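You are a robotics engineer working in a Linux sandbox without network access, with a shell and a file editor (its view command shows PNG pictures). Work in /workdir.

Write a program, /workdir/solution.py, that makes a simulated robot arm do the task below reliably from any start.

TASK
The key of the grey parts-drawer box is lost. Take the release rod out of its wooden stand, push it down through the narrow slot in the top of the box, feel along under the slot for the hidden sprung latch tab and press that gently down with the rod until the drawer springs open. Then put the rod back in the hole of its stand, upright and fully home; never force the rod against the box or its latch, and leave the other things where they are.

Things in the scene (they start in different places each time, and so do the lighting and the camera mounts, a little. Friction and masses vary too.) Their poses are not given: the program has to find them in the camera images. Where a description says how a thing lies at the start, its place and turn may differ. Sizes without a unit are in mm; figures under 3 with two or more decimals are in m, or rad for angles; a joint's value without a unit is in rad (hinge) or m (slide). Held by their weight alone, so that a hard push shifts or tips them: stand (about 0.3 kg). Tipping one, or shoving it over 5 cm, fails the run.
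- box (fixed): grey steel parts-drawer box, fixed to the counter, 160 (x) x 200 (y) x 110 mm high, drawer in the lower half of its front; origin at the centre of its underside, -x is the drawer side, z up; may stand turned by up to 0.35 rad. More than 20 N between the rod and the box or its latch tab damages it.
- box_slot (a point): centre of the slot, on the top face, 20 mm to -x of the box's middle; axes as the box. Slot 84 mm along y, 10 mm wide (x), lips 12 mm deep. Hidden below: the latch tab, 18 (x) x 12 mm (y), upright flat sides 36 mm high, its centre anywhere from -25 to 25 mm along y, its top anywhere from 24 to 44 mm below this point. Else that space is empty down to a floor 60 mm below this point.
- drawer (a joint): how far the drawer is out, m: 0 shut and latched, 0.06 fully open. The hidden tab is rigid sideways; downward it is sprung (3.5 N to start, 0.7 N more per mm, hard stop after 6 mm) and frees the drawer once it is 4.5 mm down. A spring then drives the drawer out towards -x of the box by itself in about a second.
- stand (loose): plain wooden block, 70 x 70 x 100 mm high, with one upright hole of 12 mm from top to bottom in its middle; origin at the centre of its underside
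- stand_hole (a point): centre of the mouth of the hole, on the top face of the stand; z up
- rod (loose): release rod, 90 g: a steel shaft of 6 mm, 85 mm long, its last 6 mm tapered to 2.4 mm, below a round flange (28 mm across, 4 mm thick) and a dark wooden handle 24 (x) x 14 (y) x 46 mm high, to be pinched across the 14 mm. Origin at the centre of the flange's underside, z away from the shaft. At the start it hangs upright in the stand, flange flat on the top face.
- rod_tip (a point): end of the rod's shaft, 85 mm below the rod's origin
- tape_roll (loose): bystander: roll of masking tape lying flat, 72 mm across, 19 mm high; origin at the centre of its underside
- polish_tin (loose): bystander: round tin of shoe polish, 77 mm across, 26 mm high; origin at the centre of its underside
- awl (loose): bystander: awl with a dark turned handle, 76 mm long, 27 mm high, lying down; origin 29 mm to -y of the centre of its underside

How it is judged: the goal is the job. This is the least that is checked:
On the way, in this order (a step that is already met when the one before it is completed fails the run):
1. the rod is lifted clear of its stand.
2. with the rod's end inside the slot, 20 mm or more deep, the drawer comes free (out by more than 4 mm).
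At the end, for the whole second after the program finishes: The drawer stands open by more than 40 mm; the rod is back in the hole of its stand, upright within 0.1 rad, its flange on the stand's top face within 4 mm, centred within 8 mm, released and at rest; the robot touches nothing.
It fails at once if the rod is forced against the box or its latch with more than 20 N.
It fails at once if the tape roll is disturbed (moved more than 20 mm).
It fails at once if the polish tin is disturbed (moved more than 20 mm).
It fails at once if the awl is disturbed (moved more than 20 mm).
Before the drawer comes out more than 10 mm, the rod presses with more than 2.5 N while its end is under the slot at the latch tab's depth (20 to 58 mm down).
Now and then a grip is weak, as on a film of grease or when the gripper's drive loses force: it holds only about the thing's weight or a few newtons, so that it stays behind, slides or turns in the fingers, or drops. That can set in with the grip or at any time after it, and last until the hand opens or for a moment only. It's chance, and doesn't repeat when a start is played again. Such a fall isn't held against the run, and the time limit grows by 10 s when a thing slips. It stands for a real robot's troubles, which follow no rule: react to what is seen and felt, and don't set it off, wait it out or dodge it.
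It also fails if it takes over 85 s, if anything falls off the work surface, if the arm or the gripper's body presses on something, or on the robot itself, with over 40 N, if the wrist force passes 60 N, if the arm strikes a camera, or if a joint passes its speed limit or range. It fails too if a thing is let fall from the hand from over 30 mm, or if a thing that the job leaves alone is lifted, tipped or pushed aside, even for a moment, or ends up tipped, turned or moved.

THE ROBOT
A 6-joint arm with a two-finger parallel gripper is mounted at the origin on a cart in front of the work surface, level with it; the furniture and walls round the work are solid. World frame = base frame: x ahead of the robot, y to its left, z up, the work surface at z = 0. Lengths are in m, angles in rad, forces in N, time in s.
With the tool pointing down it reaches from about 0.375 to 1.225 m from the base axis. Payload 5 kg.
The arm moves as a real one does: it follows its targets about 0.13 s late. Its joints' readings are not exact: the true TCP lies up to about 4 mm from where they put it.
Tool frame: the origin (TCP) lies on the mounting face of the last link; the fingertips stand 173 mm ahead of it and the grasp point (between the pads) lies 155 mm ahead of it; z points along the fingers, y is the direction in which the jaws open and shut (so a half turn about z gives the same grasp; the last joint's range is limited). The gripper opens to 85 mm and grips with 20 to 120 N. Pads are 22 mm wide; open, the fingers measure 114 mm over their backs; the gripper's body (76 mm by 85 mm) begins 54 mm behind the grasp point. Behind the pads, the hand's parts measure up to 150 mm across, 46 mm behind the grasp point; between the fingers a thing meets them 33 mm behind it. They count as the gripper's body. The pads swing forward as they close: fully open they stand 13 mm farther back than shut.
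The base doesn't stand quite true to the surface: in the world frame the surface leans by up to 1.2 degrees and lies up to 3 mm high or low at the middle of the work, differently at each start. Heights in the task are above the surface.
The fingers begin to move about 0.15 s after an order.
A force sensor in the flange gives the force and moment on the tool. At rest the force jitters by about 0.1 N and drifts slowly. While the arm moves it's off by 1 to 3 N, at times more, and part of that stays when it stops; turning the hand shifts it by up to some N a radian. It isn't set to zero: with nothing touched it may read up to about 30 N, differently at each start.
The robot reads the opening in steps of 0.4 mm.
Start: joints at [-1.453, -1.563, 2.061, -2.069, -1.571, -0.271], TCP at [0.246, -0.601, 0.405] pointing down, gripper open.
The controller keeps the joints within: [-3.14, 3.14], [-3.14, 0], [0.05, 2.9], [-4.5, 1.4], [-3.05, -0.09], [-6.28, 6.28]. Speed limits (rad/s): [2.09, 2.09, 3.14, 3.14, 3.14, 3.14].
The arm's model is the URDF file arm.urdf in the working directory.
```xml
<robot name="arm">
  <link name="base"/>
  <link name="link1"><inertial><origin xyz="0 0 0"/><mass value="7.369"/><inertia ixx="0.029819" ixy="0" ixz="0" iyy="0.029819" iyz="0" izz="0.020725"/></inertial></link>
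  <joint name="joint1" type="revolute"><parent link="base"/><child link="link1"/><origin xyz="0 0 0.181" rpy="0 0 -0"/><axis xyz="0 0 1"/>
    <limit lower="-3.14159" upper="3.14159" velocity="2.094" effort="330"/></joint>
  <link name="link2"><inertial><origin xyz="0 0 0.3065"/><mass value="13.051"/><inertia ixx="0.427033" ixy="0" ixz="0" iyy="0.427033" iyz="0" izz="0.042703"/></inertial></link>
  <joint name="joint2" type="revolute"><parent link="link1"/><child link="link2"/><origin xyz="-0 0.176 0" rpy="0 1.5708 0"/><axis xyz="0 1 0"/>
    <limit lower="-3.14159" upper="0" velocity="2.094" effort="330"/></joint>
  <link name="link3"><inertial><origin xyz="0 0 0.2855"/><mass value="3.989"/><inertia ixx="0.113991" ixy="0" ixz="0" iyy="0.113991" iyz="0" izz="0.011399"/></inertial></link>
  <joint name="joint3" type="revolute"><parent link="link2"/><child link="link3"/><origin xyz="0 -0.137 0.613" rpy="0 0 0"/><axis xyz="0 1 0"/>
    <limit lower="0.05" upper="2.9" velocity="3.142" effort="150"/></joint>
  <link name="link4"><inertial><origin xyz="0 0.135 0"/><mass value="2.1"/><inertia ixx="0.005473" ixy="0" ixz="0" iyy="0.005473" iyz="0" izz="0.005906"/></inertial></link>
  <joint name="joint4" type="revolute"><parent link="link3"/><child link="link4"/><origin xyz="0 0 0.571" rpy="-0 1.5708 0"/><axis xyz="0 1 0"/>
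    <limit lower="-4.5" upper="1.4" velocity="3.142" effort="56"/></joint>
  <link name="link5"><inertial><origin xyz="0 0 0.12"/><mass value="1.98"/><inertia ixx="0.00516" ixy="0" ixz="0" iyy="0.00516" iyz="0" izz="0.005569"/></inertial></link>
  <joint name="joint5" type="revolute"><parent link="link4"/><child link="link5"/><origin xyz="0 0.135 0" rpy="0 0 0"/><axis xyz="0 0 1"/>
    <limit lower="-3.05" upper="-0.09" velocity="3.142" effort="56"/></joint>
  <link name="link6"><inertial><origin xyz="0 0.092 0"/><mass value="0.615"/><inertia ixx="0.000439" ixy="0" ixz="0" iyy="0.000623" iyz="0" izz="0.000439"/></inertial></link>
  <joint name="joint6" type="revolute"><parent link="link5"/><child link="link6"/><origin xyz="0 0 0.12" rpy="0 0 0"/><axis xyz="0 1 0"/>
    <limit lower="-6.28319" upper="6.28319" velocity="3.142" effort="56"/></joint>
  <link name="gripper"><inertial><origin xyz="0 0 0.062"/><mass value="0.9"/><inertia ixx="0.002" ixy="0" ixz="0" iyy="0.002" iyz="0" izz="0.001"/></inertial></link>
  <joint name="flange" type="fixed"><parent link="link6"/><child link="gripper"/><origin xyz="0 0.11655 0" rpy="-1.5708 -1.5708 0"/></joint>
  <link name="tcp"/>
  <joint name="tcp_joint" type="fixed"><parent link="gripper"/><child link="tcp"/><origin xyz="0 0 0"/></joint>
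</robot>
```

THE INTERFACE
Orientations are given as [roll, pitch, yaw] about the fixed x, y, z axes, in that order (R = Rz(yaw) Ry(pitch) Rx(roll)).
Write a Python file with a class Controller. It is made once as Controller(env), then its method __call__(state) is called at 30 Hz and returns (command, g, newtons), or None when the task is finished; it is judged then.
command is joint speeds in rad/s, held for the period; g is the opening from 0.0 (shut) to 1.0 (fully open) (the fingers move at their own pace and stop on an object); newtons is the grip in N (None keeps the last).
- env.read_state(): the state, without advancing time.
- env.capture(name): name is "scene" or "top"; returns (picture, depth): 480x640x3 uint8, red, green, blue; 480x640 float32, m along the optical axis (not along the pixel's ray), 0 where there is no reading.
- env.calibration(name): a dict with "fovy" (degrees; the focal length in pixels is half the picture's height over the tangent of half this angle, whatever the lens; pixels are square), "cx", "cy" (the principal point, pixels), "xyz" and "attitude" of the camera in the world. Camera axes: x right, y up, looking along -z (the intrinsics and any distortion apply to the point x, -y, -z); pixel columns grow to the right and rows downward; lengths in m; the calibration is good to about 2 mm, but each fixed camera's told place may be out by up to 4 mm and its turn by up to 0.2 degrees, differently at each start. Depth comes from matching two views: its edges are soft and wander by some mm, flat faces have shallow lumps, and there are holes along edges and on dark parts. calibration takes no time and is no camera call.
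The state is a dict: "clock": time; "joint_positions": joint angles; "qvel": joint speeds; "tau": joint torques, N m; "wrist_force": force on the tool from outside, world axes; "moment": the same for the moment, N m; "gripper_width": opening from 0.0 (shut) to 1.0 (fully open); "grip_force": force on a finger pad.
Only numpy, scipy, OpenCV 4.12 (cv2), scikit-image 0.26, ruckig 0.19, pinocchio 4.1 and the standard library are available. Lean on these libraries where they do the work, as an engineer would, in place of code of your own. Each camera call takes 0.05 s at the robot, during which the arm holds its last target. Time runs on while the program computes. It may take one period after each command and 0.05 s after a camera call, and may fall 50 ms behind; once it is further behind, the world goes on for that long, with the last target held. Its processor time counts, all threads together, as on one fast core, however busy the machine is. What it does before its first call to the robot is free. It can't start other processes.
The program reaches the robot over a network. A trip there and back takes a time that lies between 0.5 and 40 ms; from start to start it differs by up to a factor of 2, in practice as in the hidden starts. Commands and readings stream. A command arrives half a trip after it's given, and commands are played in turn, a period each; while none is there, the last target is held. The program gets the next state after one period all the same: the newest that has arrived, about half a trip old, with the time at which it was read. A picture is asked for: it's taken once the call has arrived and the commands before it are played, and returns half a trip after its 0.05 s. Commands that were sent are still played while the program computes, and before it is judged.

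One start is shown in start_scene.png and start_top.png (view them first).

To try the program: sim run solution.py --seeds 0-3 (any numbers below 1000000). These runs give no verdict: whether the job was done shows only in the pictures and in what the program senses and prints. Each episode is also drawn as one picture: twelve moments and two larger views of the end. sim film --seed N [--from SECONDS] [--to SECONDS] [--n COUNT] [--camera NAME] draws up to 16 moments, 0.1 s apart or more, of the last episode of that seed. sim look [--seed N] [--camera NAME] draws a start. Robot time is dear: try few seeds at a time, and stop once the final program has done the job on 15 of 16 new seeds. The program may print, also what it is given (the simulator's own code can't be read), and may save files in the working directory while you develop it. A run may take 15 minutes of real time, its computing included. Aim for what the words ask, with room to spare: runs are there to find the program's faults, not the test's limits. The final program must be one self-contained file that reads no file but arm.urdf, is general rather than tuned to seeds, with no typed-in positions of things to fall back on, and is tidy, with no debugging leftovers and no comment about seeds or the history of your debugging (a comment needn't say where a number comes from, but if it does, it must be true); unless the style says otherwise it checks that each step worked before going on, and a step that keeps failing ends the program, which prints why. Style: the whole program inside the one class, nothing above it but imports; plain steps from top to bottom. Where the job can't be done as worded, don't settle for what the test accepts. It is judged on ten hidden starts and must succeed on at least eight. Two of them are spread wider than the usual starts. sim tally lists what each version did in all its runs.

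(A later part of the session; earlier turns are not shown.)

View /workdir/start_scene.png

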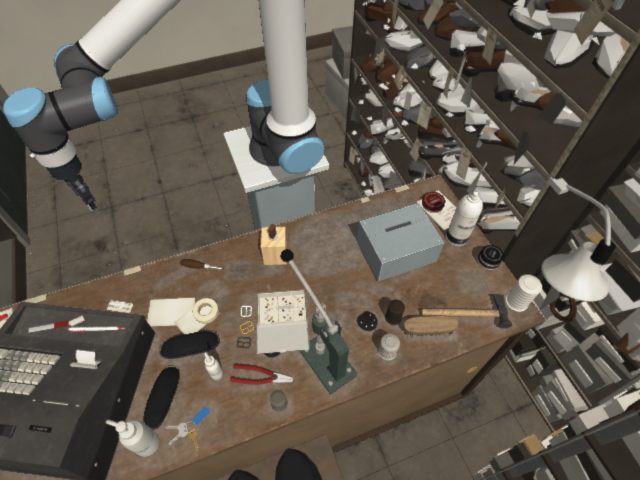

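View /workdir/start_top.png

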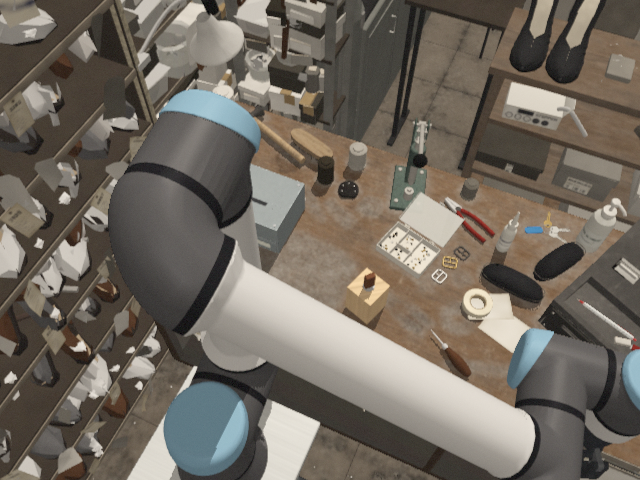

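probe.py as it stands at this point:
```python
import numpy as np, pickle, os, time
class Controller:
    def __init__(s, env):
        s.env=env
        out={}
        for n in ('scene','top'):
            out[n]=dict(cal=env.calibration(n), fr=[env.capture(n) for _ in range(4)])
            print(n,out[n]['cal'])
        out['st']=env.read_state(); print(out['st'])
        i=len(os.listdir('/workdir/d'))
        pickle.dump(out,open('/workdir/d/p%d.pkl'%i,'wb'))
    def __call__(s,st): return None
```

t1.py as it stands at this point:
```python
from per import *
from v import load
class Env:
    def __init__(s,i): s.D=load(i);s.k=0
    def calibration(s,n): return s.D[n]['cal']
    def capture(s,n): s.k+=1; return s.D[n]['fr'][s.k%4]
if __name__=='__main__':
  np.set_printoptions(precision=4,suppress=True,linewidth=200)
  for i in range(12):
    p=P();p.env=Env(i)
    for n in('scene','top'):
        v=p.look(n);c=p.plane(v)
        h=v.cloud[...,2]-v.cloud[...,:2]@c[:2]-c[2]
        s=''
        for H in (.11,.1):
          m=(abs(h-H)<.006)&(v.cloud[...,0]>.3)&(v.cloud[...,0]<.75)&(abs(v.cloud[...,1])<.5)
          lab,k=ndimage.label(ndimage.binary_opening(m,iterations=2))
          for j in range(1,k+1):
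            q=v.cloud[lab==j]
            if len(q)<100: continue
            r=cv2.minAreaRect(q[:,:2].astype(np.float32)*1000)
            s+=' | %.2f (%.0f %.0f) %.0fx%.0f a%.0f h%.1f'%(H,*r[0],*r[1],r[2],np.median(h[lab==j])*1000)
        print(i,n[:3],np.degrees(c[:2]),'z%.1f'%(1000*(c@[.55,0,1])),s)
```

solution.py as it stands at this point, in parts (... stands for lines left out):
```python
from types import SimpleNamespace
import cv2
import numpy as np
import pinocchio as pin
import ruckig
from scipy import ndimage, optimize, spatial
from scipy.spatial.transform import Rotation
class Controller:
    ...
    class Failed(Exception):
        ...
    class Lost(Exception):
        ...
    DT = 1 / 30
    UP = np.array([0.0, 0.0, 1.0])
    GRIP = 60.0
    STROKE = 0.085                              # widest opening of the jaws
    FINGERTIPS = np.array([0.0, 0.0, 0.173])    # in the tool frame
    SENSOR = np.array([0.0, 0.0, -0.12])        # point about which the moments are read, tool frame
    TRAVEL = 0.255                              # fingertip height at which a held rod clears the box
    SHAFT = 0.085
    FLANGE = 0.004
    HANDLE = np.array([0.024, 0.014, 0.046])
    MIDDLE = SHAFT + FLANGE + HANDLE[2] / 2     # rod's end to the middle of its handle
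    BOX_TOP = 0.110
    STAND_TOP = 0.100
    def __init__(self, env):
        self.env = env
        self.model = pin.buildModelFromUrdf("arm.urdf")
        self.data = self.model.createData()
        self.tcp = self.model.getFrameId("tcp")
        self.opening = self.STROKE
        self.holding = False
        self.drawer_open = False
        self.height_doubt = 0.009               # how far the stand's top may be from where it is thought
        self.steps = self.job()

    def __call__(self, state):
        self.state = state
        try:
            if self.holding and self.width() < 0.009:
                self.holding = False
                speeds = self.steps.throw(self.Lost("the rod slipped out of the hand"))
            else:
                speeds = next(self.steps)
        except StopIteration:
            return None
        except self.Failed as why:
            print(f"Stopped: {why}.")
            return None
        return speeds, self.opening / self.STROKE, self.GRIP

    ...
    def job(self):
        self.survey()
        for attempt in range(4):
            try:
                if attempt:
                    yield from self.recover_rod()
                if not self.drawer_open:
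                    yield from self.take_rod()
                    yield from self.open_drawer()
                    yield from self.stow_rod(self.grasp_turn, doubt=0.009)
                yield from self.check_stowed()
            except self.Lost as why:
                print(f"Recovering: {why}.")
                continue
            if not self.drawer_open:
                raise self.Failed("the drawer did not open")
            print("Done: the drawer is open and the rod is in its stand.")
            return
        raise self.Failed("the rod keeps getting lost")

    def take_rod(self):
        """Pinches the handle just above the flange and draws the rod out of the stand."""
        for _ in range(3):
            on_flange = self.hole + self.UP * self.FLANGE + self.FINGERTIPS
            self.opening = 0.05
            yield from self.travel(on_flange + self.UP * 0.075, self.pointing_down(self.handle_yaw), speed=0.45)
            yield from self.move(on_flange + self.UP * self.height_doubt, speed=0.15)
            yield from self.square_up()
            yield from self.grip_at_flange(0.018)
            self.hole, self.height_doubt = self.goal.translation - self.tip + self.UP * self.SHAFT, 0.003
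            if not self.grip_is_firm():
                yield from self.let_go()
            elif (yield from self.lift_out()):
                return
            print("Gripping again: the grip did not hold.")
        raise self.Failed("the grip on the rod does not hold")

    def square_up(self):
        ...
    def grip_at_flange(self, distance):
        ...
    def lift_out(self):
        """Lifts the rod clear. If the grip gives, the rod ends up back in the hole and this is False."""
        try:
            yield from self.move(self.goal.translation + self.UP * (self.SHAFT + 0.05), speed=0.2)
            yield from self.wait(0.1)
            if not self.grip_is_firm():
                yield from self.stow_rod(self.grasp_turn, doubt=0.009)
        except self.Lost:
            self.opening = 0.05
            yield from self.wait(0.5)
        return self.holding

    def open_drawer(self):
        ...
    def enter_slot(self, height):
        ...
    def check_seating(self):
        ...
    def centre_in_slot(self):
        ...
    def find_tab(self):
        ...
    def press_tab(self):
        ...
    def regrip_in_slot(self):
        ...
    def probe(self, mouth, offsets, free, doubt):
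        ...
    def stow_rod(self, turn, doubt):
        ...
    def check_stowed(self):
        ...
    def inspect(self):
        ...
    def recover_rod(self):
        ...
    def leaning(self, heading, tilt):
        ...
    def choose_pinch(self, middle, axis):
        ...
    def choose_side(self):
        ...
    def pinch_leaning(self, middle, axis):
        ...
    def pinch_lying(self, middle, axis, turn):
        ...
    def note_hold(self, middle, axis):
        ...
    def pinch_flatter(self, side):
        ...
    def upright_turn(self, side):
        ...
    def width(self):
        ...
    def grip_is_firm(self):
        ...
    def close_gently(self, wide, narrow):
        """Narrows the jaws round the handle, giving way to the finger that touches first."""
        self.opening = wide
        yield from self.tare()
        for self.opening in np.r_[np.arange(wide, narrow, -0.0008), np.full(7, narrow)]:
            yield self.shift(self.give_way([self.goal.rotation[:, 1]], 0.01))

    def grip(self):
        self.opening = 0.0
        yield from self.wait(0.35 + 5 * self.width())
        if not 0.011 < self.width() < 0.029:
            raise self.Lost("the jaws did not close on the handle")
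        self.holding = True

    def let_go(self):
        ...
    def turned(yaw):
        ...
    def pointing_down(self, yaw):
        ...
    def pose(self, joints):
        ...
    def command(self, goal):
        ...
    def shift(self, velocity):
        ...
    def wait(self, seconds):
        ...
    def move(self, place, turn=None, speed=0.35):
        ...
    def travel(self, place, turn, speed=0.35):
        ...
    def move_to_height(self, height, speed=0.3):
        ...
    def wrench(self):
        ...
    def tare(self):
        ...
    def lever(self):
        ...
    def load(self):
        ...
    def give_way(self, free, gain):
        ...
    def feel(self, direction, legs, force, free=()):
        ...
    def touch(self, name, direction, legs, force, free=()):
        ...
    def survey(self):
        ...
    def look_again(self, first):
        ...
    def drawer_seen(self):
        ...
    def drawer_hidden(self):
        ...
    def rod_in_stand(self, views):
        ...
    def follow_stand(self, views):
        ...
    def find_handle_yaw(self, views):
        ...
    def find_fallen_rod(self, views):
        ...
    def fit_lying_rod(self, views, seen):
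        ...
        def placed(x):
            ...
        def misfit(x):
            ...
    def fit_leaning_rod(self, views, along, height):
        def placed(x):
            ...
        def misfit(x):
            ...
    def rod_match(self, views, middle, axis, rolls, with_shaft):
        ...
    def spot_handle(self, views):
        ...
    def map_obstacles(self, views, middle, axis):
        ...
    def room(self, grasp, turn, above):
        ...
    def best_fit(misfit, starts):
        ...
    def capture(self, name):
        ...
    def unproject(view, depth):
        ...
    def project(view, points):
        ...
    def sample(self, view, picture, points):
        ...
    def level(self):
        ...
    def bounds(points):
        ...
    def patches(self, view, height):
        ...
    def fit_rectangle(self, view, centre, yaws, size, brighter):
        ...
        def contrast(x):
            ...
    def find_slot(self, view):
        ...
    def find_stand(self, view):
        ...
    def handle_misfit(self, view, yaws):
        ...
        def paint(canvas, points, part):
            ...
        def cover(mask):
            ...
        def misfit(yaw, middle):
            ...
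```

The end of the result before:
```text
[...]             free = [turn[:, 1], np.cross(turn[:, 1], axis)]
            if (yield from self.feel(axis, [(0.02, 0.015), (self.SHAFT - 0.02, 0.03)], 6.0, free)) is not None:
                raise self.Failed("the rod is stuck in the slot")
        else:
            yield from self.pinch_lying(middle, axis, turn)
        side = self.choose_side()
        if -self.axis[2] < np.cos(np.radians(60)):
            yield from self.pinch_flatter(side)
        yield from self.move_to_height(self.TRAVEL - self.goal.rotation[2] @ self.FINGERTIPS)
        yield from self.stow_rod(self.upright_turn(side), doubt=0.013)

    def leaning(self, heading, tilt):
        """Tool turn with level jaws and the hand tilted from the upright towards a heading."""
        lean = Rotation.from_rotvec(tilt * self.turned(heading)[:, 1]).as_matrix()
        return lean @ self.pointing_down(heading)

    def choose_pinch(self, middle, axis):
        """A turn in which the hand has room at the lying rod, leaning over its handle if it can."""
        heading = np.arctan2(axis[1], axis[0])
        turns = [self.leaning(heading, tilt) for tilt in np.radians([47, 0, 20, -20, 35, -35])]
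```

```bash
cd /workdir; python - <<'E'
s=open('solution.py').read()
def sub(a,b):
    global s
    assert s.count(a)==1,(a,s.count(a));s=s.replace(a,b)
sub("self.height_doubt = 0.009 ","self.height_doubt = 0.011 ");sub("grip_at_flange(0.018)","grip_at_flange(0.02)")
sub("        self.holding = False\n        self.drawer_open = False\n","        self.holding = False\n        self.slackened = False\n        self.drawer_open = False\n")
sub("""        self.state = state
        try:""","""        self.state = state
        if self.holding and not self.slackened and not self.grip_is_firm():
            print("The grip has slackened; the rod may have slid.")
            self.slackened = True
        try:""")
sub("""                    yield from self.stow_rod(self.grasp_turn, doubt=0.009)
                yield from self.check""","""                    yield from self.stow_rod(self.grasp_turn, doubt=0.016 if self.slackened else 0.009)
                yield from self.check""")
sub("""            raise self.Lost("the jaws did not close on the handle")
        self.holding = True""","""            raise self.Lost("the jaws did not close on the handle")
        self.holding, self.slackened = True, False""")
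sub("""        for self.opening in np.r_[np.arange(wide, narrow, -0.0008), np.full(7, narrow)]:
""","""        for opening in np.r_[np.arange(wide, narrow, -0.0008), np.full(7, narrow)]:
            self.opening = opening
""")
open('solution.py','w').write(s)
E
sed -n '335,$p' solution.py | head -330; awk 'length>120' solution.py; sim run solution.py --seeds 200-207
```

```text
        rooms = [min(self.room(middle + self.UP * lift, turn, middle[2]) for lift in (0, 0.08, 0.16, 0.24))
                 for turn in turns]
        if max(rooms) < -0.003:
            raise self.Failed("there is no room for the hand at the fallen rod")
        return turns[np.argmax(np.minimum(rooms, 0.015))]

    def choose_side(self):
        """The heading, across the arm's reach, in which a tilted hand has most room at lid and stand."""
        self.spot = self.slot + self.across * 0.04 + self.UP * 0.0105
        stops = [self.spot, self.spot + self.UP * 0.15, self.hole + self.UP * 0.03, self.hole + self.UP * 0.16]
        reach = np.arctan2(*(self.spot + self.hole)[1::-1])
        sides = reach + np.radians([-100, -85, -115, -70, 100, 85, 115, 70])
        rooms = [min(self.room(stop, self.leaning(side, np.radians(50)), self.spot[2]) for stop in stops)
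                 for side in sides]
        return sides[np.argmax(np.minimum(rooms, 0.04))]

    def pinch_leaning(self, middle, axis):
        """Pinches the handle of a rod that leans in the slot."""
        self.opening = 0.06
        yield from self.move(middle + self.FINGERTIPS + self.UP * 0.035)
        yield from self.tare()
        yield from self.feel(-self.UP, [(0.043, 0.02)], 3.0)
        yield from self.close_gently(0.044, 0.026)
        yield from self.grip()
        self.note_hold(middle, axis)

    def pinch_lying(self, middle, axis, turn):
        """Feels for the ground on either side of the lying rod's handle and pinches just above it."""
        corner = 0.011 * abs(turn[2, 0])
        place = middle - turn @ (self.FINGERTIPS - [0, 0, 0.008])
        yield from self.move(place + self.UP * 0.025, turn)
        yield from self.tare()
        if (yield from self.feel(-self.UP, [(0.019 - corner, 0.022), (0.025, 0.007)], 2.5)) is None:
            raise self.Lost("the fingertips found nothing under the fallen rod")
        # The half-open fingertips stand 3.5 mm back and come forward as they close.
        ground = self.goal.act(self.FINGERTIPS - [0, 0, 0.0035])[2] - corner - 0.0005
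        yield from self.move(self.goal.translation + self.UP * (0.001 - 0.0035 * turn[2, 2]))
        yield from self.grip()
        # The rod rests on the rim of its flange and on the end of its handle.
        end = (self.HANDLE[1] if self.width() > 0.019 else self.HANDLE[0]) / 2
        axis = np.r_[axis[:2] / np.linalg.norm(axis[:2]), (end - 0.014) / self.HANDLE[2]]
        self.note_hold(np.r_[middle[:2], ground + (end + 0.014) / 2], axis / np.linalg.norm(axis))

    def note_hold(self, middle, axis):
        """Notes the rod's direction and end in the tool frame."""
        self.axis = axis @ self.goal.rotation
        self.tip = self.goal.actInv(middle) * [1, 0, 1] - self.axis * self.MIDDLE

    def pinch_flatter(self, side):
        """Lays the rod on the lid and pinches it again more nearly along its length."""
        axis = self.goal.rotation @ self.axis
        turn = self.turned(side - np.arctan2(axis[1], axis[0])) @ self.goal.rotation
        middle = self.tip + self.axis * self.MIDDLE
        place = self.spot - turn @ middle
        yield from self.move_to_height(place[2] + 0.06)
        yield from self.move(place + self.UP * 0.06, turn)
        yield from self.move(place + self.UP * 0.009)
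        yield from self.tare()
        if (yield from self.feel(-self.UP, [(0.022, 0.008)], 2.0)) is None:
            raise self.Failed("the rod did not land on the lid")
        middle, axis = self.goal.act(middle), turn @ self.axis
        self.holding, self.opening = False, 0.044
        yield from self.wait(0.4)
        yield from self.move(self.goal.translation + self.UP * 0.025)
        yield from self.pinch_lying(middle, axis, self.leaning(side, np.radians(50)))

    def upright_turn(self, side):
        """Tool turn that holds the pinched rod upright with the hand towards a heading."""
        tilt = np.arctan2(self.axis[0], -self.axis[2])
        turn = Rotation.from_euler("y", np.pi + tilt).as_matrix()
        return self.turned(side + (np.pi if turn[0, 2] > 0 else 0)) @ turn

    # ---------------------------------------------------------------- the hand

    def width(self):
        return self.state["gripper_width"] * self.STROKE

    def grip_is_firm(self):
        return self.state["grip_force"] > self.GRIP / 2

    def close_gently(self, wide, narrow):
        """Narrows the jaws round the handle, giving way to the finger that touches first."""
        self.opening = wide
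        yield from self.tare()
        for opening in np.r_[np.arange(wide, narrow, -0.0008), np.full(7, narrow)]:
            self.opening = opening
            yield self.shift(self.give_way([self.goal.rotation[:, 1]], 0.01))

    def grip(self):
        self.opening = 0.0
        yield from self.wait(0.35 + 5 * self.width())
        if not 0.011 < self.width() < 0.029:
            raise self.Lost("the jaws did not close on the handle")
        self.holding, self.slackened = True, False

    def let_go(self):
        self.holding, self.opening = False, 0.044
        yield from self.wait(0.5)
        yield from self.move(self.goal.translation - self.goal.rotation[:, 2] * 0.075)

    # ---------------------------------------------------------------- moving and feeling

    @staticmethod
    def turned(yaw):
        return pin.rpy.rpyToMatrix(0.0, 0.0, float(yaw))

    def pointing_down(self, yaw):
        """Upright tool turn with x along yaw or against it: the nearer, but unwinding the last joint."""
        jaw = self.goal.rotation[:, 1]
        now = np.arctan2(jaw[0], -jaw[1]) + np.clip(0.3 * self.joints[5], -1.2, 1.2)
        return self.turned(yaw + np.pi * round((now - yaw) / np.pi)) * [1, -1, -1]

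    def pose(self, joints):
        pin.framesForwardKinematics(self.model, self.data, joints)
        return self.bench.actInv(self.data.oMf[self.tcp])

    def command(self, goal):
        """Joint speeds that bring the arm's target to the goal in one period."""
        joints = self.joints.copy()
        for _ in range(3):
            error = pin.log6(self.pose(joints).actInv(goal)).vector
            joints += np.linalg.solve(pin.computeFrameJacobian(self.model, self.data, joints, self.tcp), error)
        speeds = (joints - self.joints) / self.DT
        if (any(joints < self.model.lowerPositionLimit + 0.02) or any(joints > self.model.upperPositionLimit - 0.02)
                or any(abs(speeds) > self.model.velocityLimit)):
            raise self.Failed("the move is beyond the arm's limits")
        self.joints, self.goal = joints, goal
        return speeds

    def shift(self, velocity):
        return self.command(pin.SE3(self.goal.rotation, self.goal.translation + velocity * self.DT))

    def wait(self, seconds):
        for _ in range(round(seconds / self.DT)):
            yield np.zeros(6)

    def move(self, place, turn=None, speed=0.35):
        """Brings the TCP to a place and turn, the fingertips going in a straight line."""
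        start = self.goal
        turn = start.rotation if turn is None else turn
        way = place + turn @ self.FINGERTIPS - start.act(self.FINGERTIPS)
        twist = pin.log3(start.rotation.T @ turn)
        if np.linalg.norm(twist) > 2.4 and abs(self.joints[5] + twist[2]) > 4.0:
            twist *= 1 - 2 * np.pi / np.linalg.norm(twist)
        length = max(np.linalg.norm(way), 0.32 * np.linalg.norm(twist))
        if length < 1e-4:
            return
        limits, profile = ruckig.InputParameter(1), ruckig.Trajectory(1)
        limits.target_position = [length]
        limits.max_velocity, limits.max_acceleration, limits.max_jerk = [speed], [0.8], [6.0]
        ruckig.Ruckig(1).calculate(limits, profile)
        for time in np.arange(0, profile.duration, self.DT) + self.DT:
            done = profile.at_time(min(time, profile.duration))[0][0] / length
            now = start.rotation @ pin.exp3(done * twist)
            yield self.command(pin.SE3(now, start.act(self.FINGERTIPS) + done * way - now @ self.FINGERTIPS))

    def travel(self, place, turn, speed=0.35):
        """Crosses the bench, bending the way towards the robot if something tall stands close to it."""
        start, end = self.goal.act(self.FINGERTIPS), place + turn @ self.FINGERTIPS
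        half_turn = self.goal.rotation @ pin.exp3(pin.log3(self.goal.rotation.T @ turn) / 2)
        vias = [(start + end) / 2 - [bend, 0, 0] for bend in (0, 0.05, 0.1)]
        rooms = [min(self.room(point, half_turn, min(start[2], end[2]))
                     for side in (start, end) for point in np.linspace(via, side, 5, endpoint=False))
                 for via in vias]
        best = np.argmax(np.minimum(rooms, 0.025))
        if best:
            yield from self.move(vias[best] - half_turn @ self.FINGERTIPS, half_turn, speed)
        yield from self.move(place, turn, speed)

    def move_to_height(self, height, speed=0.3):
        yield from self.move(np.r_[self.goal.translation[:2], height], speed=speed)

    def wrench(self):
        return np.array([self.state["wrist_force"], self.state["moment"]]) @ self.bench.rotation

    def tare(self):
        yield from self.wait(0.2)
        readings = []
        for _ in range(4):
            yield np.zeros(6)
            readings.append(self.wrench())
        self.zero = np.mean(readings, 0)

    def lever(self):
        return self.goal.rotation @ ((self.tip if self.holding else self.FINGERTIPS) - self.SENSOR)

    def load(self):
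        """Force on the rod's end or the fingertips; across the lever the moment is the finer gauge."""
        force, moment = self.wrench() - self.zero
        lever = self.lever()
        return (lever * (force @ lever) + np.cross(moment, lever)) / (lever @ lever)

    def give_way(self, free, gain):
        """Velocity that yields to forces along the free directions, ignoring the sensor's noise."""
        velocity = np.zeros(3)
        for direction in free:
            push = self.load() @ direction
            noise = 0.2 + 2.5 * abs(self.lever() @ direction)
            velocity += direction * np.clip(gain * (push - np.clip(push, -noise, noise)), -0.008, 0.008)
        return velocity

    def feel(self, direction, legs, force, free=()):
        """Advances by legs of (distance, speed) until something resists, then eases off.

        Gives the TCP's place of contact, or None if there was none.
        """
        speeds = []
        for distance, speed in legs:
            count = int(np.ceil(distance / speed / self.DT))
            speeds += [distance / count / self.DT for _ in range(count)]
        for speed in speeds + [0.0] * 4:
            yield self.shift(direction * speed + self.give_way(free, 0.0015))
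            if -self.load() @ direction > force:
                ahead = (self.goal.translation - self.pose(self.state["joint_positions"]).translation) @ direction
                yield self.shift(-direction * (ahead + 0.0005) / self.DT)
                place = self.goal.translation + direction * 0.0005
                yield from self.wait(0.13)
                return place
        return None

    def touch(self, name, direction, legs, force, free=()):
        """Feels with a firmly held rod for something that has to be there."""
        if not self.grip_is_firm():
            raise self.Failed("the grip is weak")
        place = yield from self.feel(direction, legs, force, free)
        if place is None:
            raise self.Failed(f"the rod did not meet {name}")
        return place

    # ---------------------------------------------------------------- seeing

    def survey(self):
        """Finds the work surface, the slot, the stand and the handle's turn."""
        for _ in range(3):
            self.views = [self.capture(name) for name in ("scene", "top")]
            self.level()
            slots = [self.find_slot(view) for view in self.views]
            stands = [self.find_stand(view) for view in self.views]
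            if any(slots) and any(stands):
                break
        else:
            raise self.Failed("the cameras do not show both the box's slot and the stand")
        # Each camera is off in its own way; what both of them see tells how to meet in the middle.
        apart = next((pair[1].centre - pair[0].centre for pair in (slots, stands) if all(pair)), np.zeros(3))
        for view, slot, stand, shift in zip(self.views, slots, stands, (apart / 2, -apart / 2)):
            view.stand = stand
            view.eye += shift
            view.cloud += shift
            for found in filter(None, (slot, stand)):
                found.centre += shift
        self.slot = np.mean([slot.centre for slot in slots if slot], 0)
        self.slot_yaw = np.mean([slot.yaw for slot in slots if slot])
        self.across, self.along = self.turned(self.slot_yaw).T[:2]
        self.hole = np.mean([stand.centre for stand in stands if stand], 0)
        self.hole_seen = self.hole.copy()
        self.find_handle_yaw(self.views)
        self.map_obstacles(self.views, self.hole + self.UP * (self.MIDDLE - self.SHAFT), self.UP)
        self.joints = np.array(self.state["joint_positions"])
        self.parked = self.goal = self.pose(self.joints)

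    def look_again(self, first):
        """A fresh view from the camera of one of the first views."""
        view = self.capture(first.name)
        view.eye, view.axes, view.stand = first.eye, first.axes, first.stand
        view.cloud = self.unproject(view, view.depth * first.scale)
        view.grey = view.picture.mean(2)
        return view

    def drawer_seen(self):
        """Whether the scene camera sees the top of the drawer's front, well out of the box."""
        x, y, z = np.moveaxis((self.look_again(self.views[0]).cloud - self.slot) @ self.turned(self.slot_yaw), -1, 0)
        return np.sum((abs(x + 0.116) < 0.012) & (abs(y) < 0.09) & (abs(z + 0.06) < 0.011)) >= 22

    def drawer_hidden(self):
        """Whether the box would hide the open drawer's front from the scene camera."""
        sight = self.views[0].eye - (self.slot - self.across * 0.06)
        return self.BOX_TOP - 0.06 * sight[2] / (sight @ self.across) > 0.04

    def rod_in_stand(self, views):
        """Whether a camera sees the handle's top over the stand's hole."""
        top = self.hole_seen + self.UP * 0.042
        return any(np.sum(np.linalg.norm(view.cloud - top, axis=2) < 0.014) >= 10 for view in views)

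    def follow_stand(self, views):
        """Moves the hole's place along with the stand, which a falling rod may have knocked."""
        shifts = []
        for view, first in zip(views, self.views):
            if view.stand:
                stand = self.fit_rectangle(view, view.stand.centre, [view.stand.yaw], (0.07, 0.07), True)
                if stand.quality > 0.6:
                    shifts.append(stand.centre - view.stand.centre)
                    view.stand = first.stand = stand
        if shifts:
            self.hole, self.hole_seen = np.array([self.hole, self.hole_seen]) + np.mean(shifts, 0)

    def find_handle_yaw(self, views):
        yaws = np.radians(np.arange(-90, 90, 5))
        self.handle_yaw = yaws[np.argmin(sum(self.handle_misfit(view, yaws) for view in views if view.stand))]

    def find_fallen_rod(self, views):
        """The handle's middle, the rod's direction from end to handle, and whether it leans in the slot."""
        seen = self.spot_handle(views)
        for view in views:
            hidden = ndimage.binary_closing(view.cloud[..., 2] > seen[2] + 0.04, iterations=6)
            view.wood[hidden], view.steel[hidden] = 0.35, 0.1
        x, y, z = (seen - self.slot) @ self.turned(self.slot_yaw)
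        if abs(x) < 0.03 and abs(y) < 0.11 and z > 0.028:
            return *self.fit_leaning_rod(views, y, z - 0.007), True
        return *self.fit_lying_rod(views, seen), False

    def fit_lying_rod(self, views, seen):
        before = np.vstack([first.cloud.reshape(-1, 3) for first in self.views])
        under = before[(np.linalg.norm((before - seen)[:, :2], axis=1) < 0.02) & (before[:, 2] < seen[2]), 2]
        height = max(np.median(under) if len(under) else 0, seen[2] - 0.022) + 0.0105

        def placed(x):
            return np.r_[x[:2], height], self.turned(x[2]) @ [np.cos(0.1), 0, -np.sin(0.1)]

        def misfit(x):
            return -self.rod_match(views, *placed(x), (0, np.pi / 2), with_shaft=True)

        return placed(self.best_fit(misfit, [[*seen[:2], heading] for heading in np.arange(8) * np.pi / 4]))

    def fit_leaning_rod(self, views, along, height):
        def placed(x):
            middle = self.slot + self.across * x[0] + self.along * x[1] + self.UP * height
            between_lips = self.slot + self.along * 0.039 * np.tanh(x[2]) - self.UP * 0.004
            return middle, (middle - between_lips) / np.linalg.norm(middle - between_lips)

        def misfit(x):
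        labels, _ = ndimage.label(ndimage.binary_opening((abs(z - height) < 0.007) & (x > 0.25) & (np.hypot(x, y) < 1.0)))
seed 200: ran (43.34 s, 0.33 s of it while the program computed)
  peaks (forces smoothed over 0.04 s; joint_speed as a share of its limit): {'wrist_N': 10.23, 'joint_speed': 0.38}
  printed:
    Done: the drawer is open and the rod is in its stand.
seed 201: ran (43.55 s, 0.34 s of it while the program computed)
  peaks (forces smoothed over 0.04 s; joint_speed as a share of its limit): {'wrist_N': 10.95, 'joint_speed': 0.37}
  printed:
    Done: the drawer is open and the rod is in its stand.
seed 202: ran (59.72 s, 0.37 s of it while the program computed)
  peaks (forces smoothed over 0.04 s; joint_speed as a share of its limit): {'wrist_N': 12.39, 'joint_speed': 0.45}
  printed:
    The grip has slackened; the rod may have slid.
    Gripping again: the grip did not hold.
    Done: the drawer is open and the rod is in its stand.
seed 203: ran (2.43 s, 0.33 s of it while the program computed)
  peaks (forces smoothed over 0.04 s; joint_speed as a share of its limit): {'wrist_N': 0.05, 'joint_speed': 0.0}
  printed:
    Stopped: the cameras do not show both the box's slot and the stand.
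seed 204: ran (46.17 s, 0.31 s of it while the program computed)
  peaks (forces smoothed over 0.04 s; joint_speed as a share of its limit): {'wrist_N': 10.32, 'joint_speed': 0.41}
  printed:
    Done: the drawer is open and the rod is in its stand.
seed 205: ran (45.36 s, 0.39 s of it while the program computed)
  peaks (forces smoothed over 0.04 s; joint_speed as a share of its limit): {'wrist_N': 10.33, 'joint_speed': 0.58}
  printed:
    Done: the drawer is open and the rod is in its stand.
seed 206: ran (42.76 s, 0.37 s of it while the program computed)
  peaks (forces smoothed over 0.04 s; joint_speed as a share of its limit): {'wrist_N': 7.69, 'joint_speed': 0.39}
  printed:
    Done: the drawer is open and the rod is in its stand.
seed 207: ran (47.83 s, 0.31 s of it while the program computed)
  peaks (forces smoothed over 0.04 s; joint_speed as a share of its limit): {'wrist_N': 10.21, 'joint_speed': 0.65}
  printed:
    The grip has slackened; the rod may have slid.
    Gripping again: the grip did not hold.
    Done: the drawer is open and the rod is in its stand.
seed 200 drawn, picture: /workdir/pics/film_45_200.png
seed 201 drawn, picture: /workdir/pics/film_45_201.png
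seed 202 drawn, picture: /workdir/pics/film_45_202.png
seed 204 drawn, picture: /workdir/pics/film_45_204.png
seed 205 drawn, picture: /workdir/pics/film_45_205.png
seed 206 drawn, picture: /workdir/pics/film_45_206.png
seed 207 drawn, picture: /workdir/pics/film_45_207.png
8 run
```

```bash
cd /workdir; cat > probe.py <<'E'
import pickle
class Controller:
    def __init__(s, env):
        out={n:dict(cal=env.calibration(n), fr=[env.capture(n) for _ in range(2)]*2) for n in ('scene','top')}
        out['st']=env.read_state();k='%.5f'%out['scene']['cal']['xyz'][0];print(k)
        pickle.dump(out,open('/workdir/d/pq%s.pkl'%k,'wb'))
    def __call__(s,st): return None
E
sim run probe.py --seeds 203 | grep "^    "; sim run probe.py --seeds 300-339 | tail -1
cat > sv.py <<'E'
import glob,cv2,numpy as np
from solution import Controller as C
from t1 import Env
np.set_printoptions(precision=0,suppress=True,linewidth=200);bad=[]
for f in sorted(glob.glob('d/p*.pkl')):
    k=f[3:-4];c=C(Env(k));c.state=c.env.D['st']
    try:
        c.survey();sl=[c.find_slot(v) for v in c.views]
        print(k,'slot',[int(bool(x)) for x in sl],c.slot[:2]*1e3,round(np.degrees(c.slot_yaw)),'stand',[v.stand and round(float(v.stand.quality),2) for v in c.views],c.hole[:2]*1e3,round(np.degrees(c.handle_yaw)),'gap',[round(1e3*np.linalg.norm(v.stand.centre-c.hole),1) for v in c.views if v.stand][:1],'hid',c.drawer_hidden())
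    except C.Failed:
        print(k,'FAIL',[(bool(c.find_slot(v)),bool(c.find_stand(v))) for v in c.views]);bad.append(np.hstack([v.picture[:,:,::-1] for v in c.views]))
if bad: cv2.imwrite('pics/z.png',np.vstack(bad[:3]))
E
python sv.py
```

View /workdir/pics/z.png

```text
    1.23769
40 run
0 slot [1, 1] [555. 179.] -20 stand [0.92, 0.95] [494. -82.] 0 gap [np.float64(0.5)] hid False
1 slot [1, 0] [478. 127.] 4 stand [0.96, 1.0] [ 442. -179.] -20 gap [np.float64(0.0)] hid False
10 slot [1, 1] [544. 104.] 11 stand [None, 0.95] [ 490. -130.] 10 gap [np.float64(0.0)] hid False
11 slot [1, 1] [514.  61.] -19 stand [0.95, 0.95] [ 442. -292.] -5 gap [np.float64(0.7)] hid False
2 slot [1, 0] [468. 182.] -16 stand [0.94, None] [ 397. -148.] 15 gap [np.float64(0.0)] hid False
3 slot [1, 0] [441. 175.] 18 stand [0.96, 1.0] [ 407. -200.] -15 gap [np.float64(0.0)] hid False
4 slot [1, 0] [515. 220.] -16 stand [0.94, 0.95] [ 453. -131.] 20 gap [np.float64(0.0)] hid False
5 slot [1, 1] [553.  82.] -8 stand [0.93, 0.96] [ 467. -318.] 55 gap [np.float64(1.3)] hid False
6 slot [1, 1] [521.  45.] -4 stand [0.95, 0.95] [ 473. -263.] 10 gap [np.float64(0.2)] hid False
7 slot [1, 1] [558. 111.] -11 stand [0.97, 0.95] [ 450. -227.] -10 gap [np.float64(0.8)] hid False
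8 slot [1, 1] [477.  85.] 11 stand [0.95, 0.95] [ 422. -301.] -20 gap [np.float64(0.8)] hid False
9 slot [1, 1] [496.  16.] -14 stand [0.94, 0.95] [ 423. -223.] 45 gap [np.float64(0.4)] hid False
q1.20038 slot [1, 1] [552.  46.] 5 stand [0.95, 0.91] [ 494. -257.] -15 gap [np.float64(0.7)] hid False
q1.20663 slot [1, 0] [496. 224.] 1 stand [0.97, 0.95] [457. -64.] -5 gap [np.float64(0.0)] hid False
q1.20670 slot [1, 1] [583. 112.] -8 stand [0.94, 0.94] [ 501. -185.] 30 gap [np.float64(1.0)] hid False
q1.21014 slot [1, 1] [488.  75.] 9 stand [0.95, 0.96] [ 432. -320.] 20 gap [np.float64(0.6)] hid False
q1.21417 slot [1, 0] [460. 208.] 2 stand [0.95, 0.89] [ 423. -126.] -15 gap [np.float64(0.0)] hid False
q1.21474 slot [1, 0] [459. 108.] -9 stand [0.93, None] [ 387. -195.] 30 gap [np.float64(0.0)] hid False
q1.21747 slot [1, 1] [470.  78.] -5 stand [0.7, 0.67] [ 407. -238.] -10 gap [np.float64(0.1)] hid False
q1.21844 slot [1, 0] [470. 166.] 17 stand [0.95, 0.76] [ 432. -135.] 5 gap [np.float64(0.0)] hid False
q1.22109 slot [1, 0] [528. 214.] 4 stand [0.96, 0.95] [ 482. -201.] 5 gap [np.float64(0.0)] hid False
q1.22214 slot [1, 1] [581. 113.] -4 stand [0.93, 0.95] [ 480. -175.] 35 gap [np.float64(0.9)] hid False
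q1.22331 slot [1, 1] [549.  97.] -10 stand [0.95, 0.94] [ 478. -215.] 25 gap [np.float64(0.6)] hid False
q1.22702 slot [1, 0] [511. 180.] -8 stand [0.96, 0.95] [483. -88.] -20 gap [np.float64(0.0)] hid False
q1.22835 slot [1, 1] [582.  64.] 1 stand [0.82, 0.95] [ 483. -145.] 45 gap [np.float64(0.1)] hid False
q1.22877 slot [1, 0] [561. 190.] 3 stand [0.94, 0.95] [ 457. -170.] 25 gap [np.float64(0.0)] hid False
q1.22955 slot [1, 1] [492.  76.] 5 stand [0.94, 0.96] [ 402. -337.] -50 gap [np.float64(0.1)] hid False
q1.23179 slot [1, 1] [459.  23.] -7 stand [0.94, 0.97] [ 409. -226.] 35 gap [np.float64(0.4)] hid False
q1.23240 slot [1, 0] [480. 243.] 10 stand [0.95, 0.94] [441. -66.] -5 gap [np.float64(0.0)] hid False
q1.23341 slot [1, 0] [548. 204.] 8 stand [0.7, 0.77] [ 548. -155.] -45 gap [np.float64(0.0)] hid False
q1.23412 slot [1, 1] [496.  70.] 14 stand [0.96, 0.95] [ 427. -287.] 10 gap [np.float64(0.5)] hid False
q1.23465 slot [1, 1] [510.  25.] 2 stand [0.97, 0.96] [ 451. -292.] 10 gap [np.float64(0.4)] hid False
q1.23543 slot [1, 1] [597.  44.] 13 stand [0.95, 0.95] [ 479. -240.] 25 gap [np.float64(0.7)] hid False
q1.23553 slot [1, 1] [559. 141.] -9 stand [None, 0.94] [ 509. -126.] -5 gap [np.float64(0.0)] hid False
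q1.23769 FAIL [(True, False), (True, False)]
q1.23792 slot [1, 1] [619. 215.] -9 stand [0.96, 0.95] [ 504. -191.] -5 gap [np.float64(0.8)] hid False
q1.23989 slot [1, 0] [496. 169.] -16 stand [0.94, 0.95] [ 444. -185.] 25 gap [np.float64(0.0)] hid False
q1.23997 slot [1, 1] [588. 183.] 16 stand [None, 1.0] [ 526. -112.] -55 gap [np.float64(0.0)] hid False
q1.24029 slot [1, 0] [536. 200.] 7 stand [0.96, 0.94] [446. -50.] -5 gap [np.float64(0.0)] hid False
q1.24321 slot [1, 1] [450.  43.] -15 stand [0.93, 0.95] [ 409. -216.] 45 gap [np.float64(0.3)] hid False
q1.24415 slot [1, 1] [445. -25.] 4 stand [0.96, 0.97] [ 403. -291.] -15 gap [np.float64(0.3)] hid False
q1.24540 slot [1, 1] [512.  80.] 17 stand [0.77, 0.94] [ 510. -157.] -35 gap [np.float64(0.7)] hid False
q1.24584 slot [1, 1] [435. -35.] 20 stand [0.97, 0.96] [ 425. -262.] -15 gap [np.float64(0.4)] hid False
q1.24585 slot [1, 1] [501.   8.] -18 stand [0.96, 0.95] [ 424. -330.] -15 gap [np.float64(0.5)] hid False
q1.24665 slot [1, 1] [464.  58.] 14 stand [0.94, 0.95] [ 468. -267.] -20 gap [np.float64(0.6)] hid False
q1.25280 slot [1, 1] [596. 155.] -19 stand [None, 0.95] [ 493. -131.] 20 gap [np.float64(0.0)] hid False
q1.25584 slot [1, 1] [605.  70.] 10 stand [0.94, 0.95] [ 494. -265.] -30 gap [np.float64(0.7)] hid False
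q1.25600 slot [1, 1] [551. 109.] 7 stand [0.96, 0.91] [ 485. -245.] -40 gap [np.float64(0.7)] hid False
q1.25637 slot [1, 0] [573. 220.] 13 stand [None, 0.96] [ 506. -125.] -10 gap [np.float64(0.0)] hid False
q1.25753 slot [1, 0] [421. 135.] -9 stand [0.95, 0.97] [ 391. -211.] -25 gap [np.float64(0.0)] hid False
q1.26061 slot [1, 0] [557. 255.] 5 stand [0.94, 0.95] [487. -52.] 0 gap [np.float64(0.0)] hid False
q1.26088 slot [1, 0] [486. 212.] 6 stand [0.79, 0.95] [ 487. -164.] 20 gap [np.float64(0.0)] hid False
q1.26443 slot [1, 1] [541. 159.] 17 stand [0.94, 0.96] [ 454. -148.] 20 gap [np.float64(0.3)] hid False
[ WARN:0@26.107] global loadsave.cpp:1063 imwrite_ Unsupported depth image for selected encoder is fallbacked to CV_8U.
```

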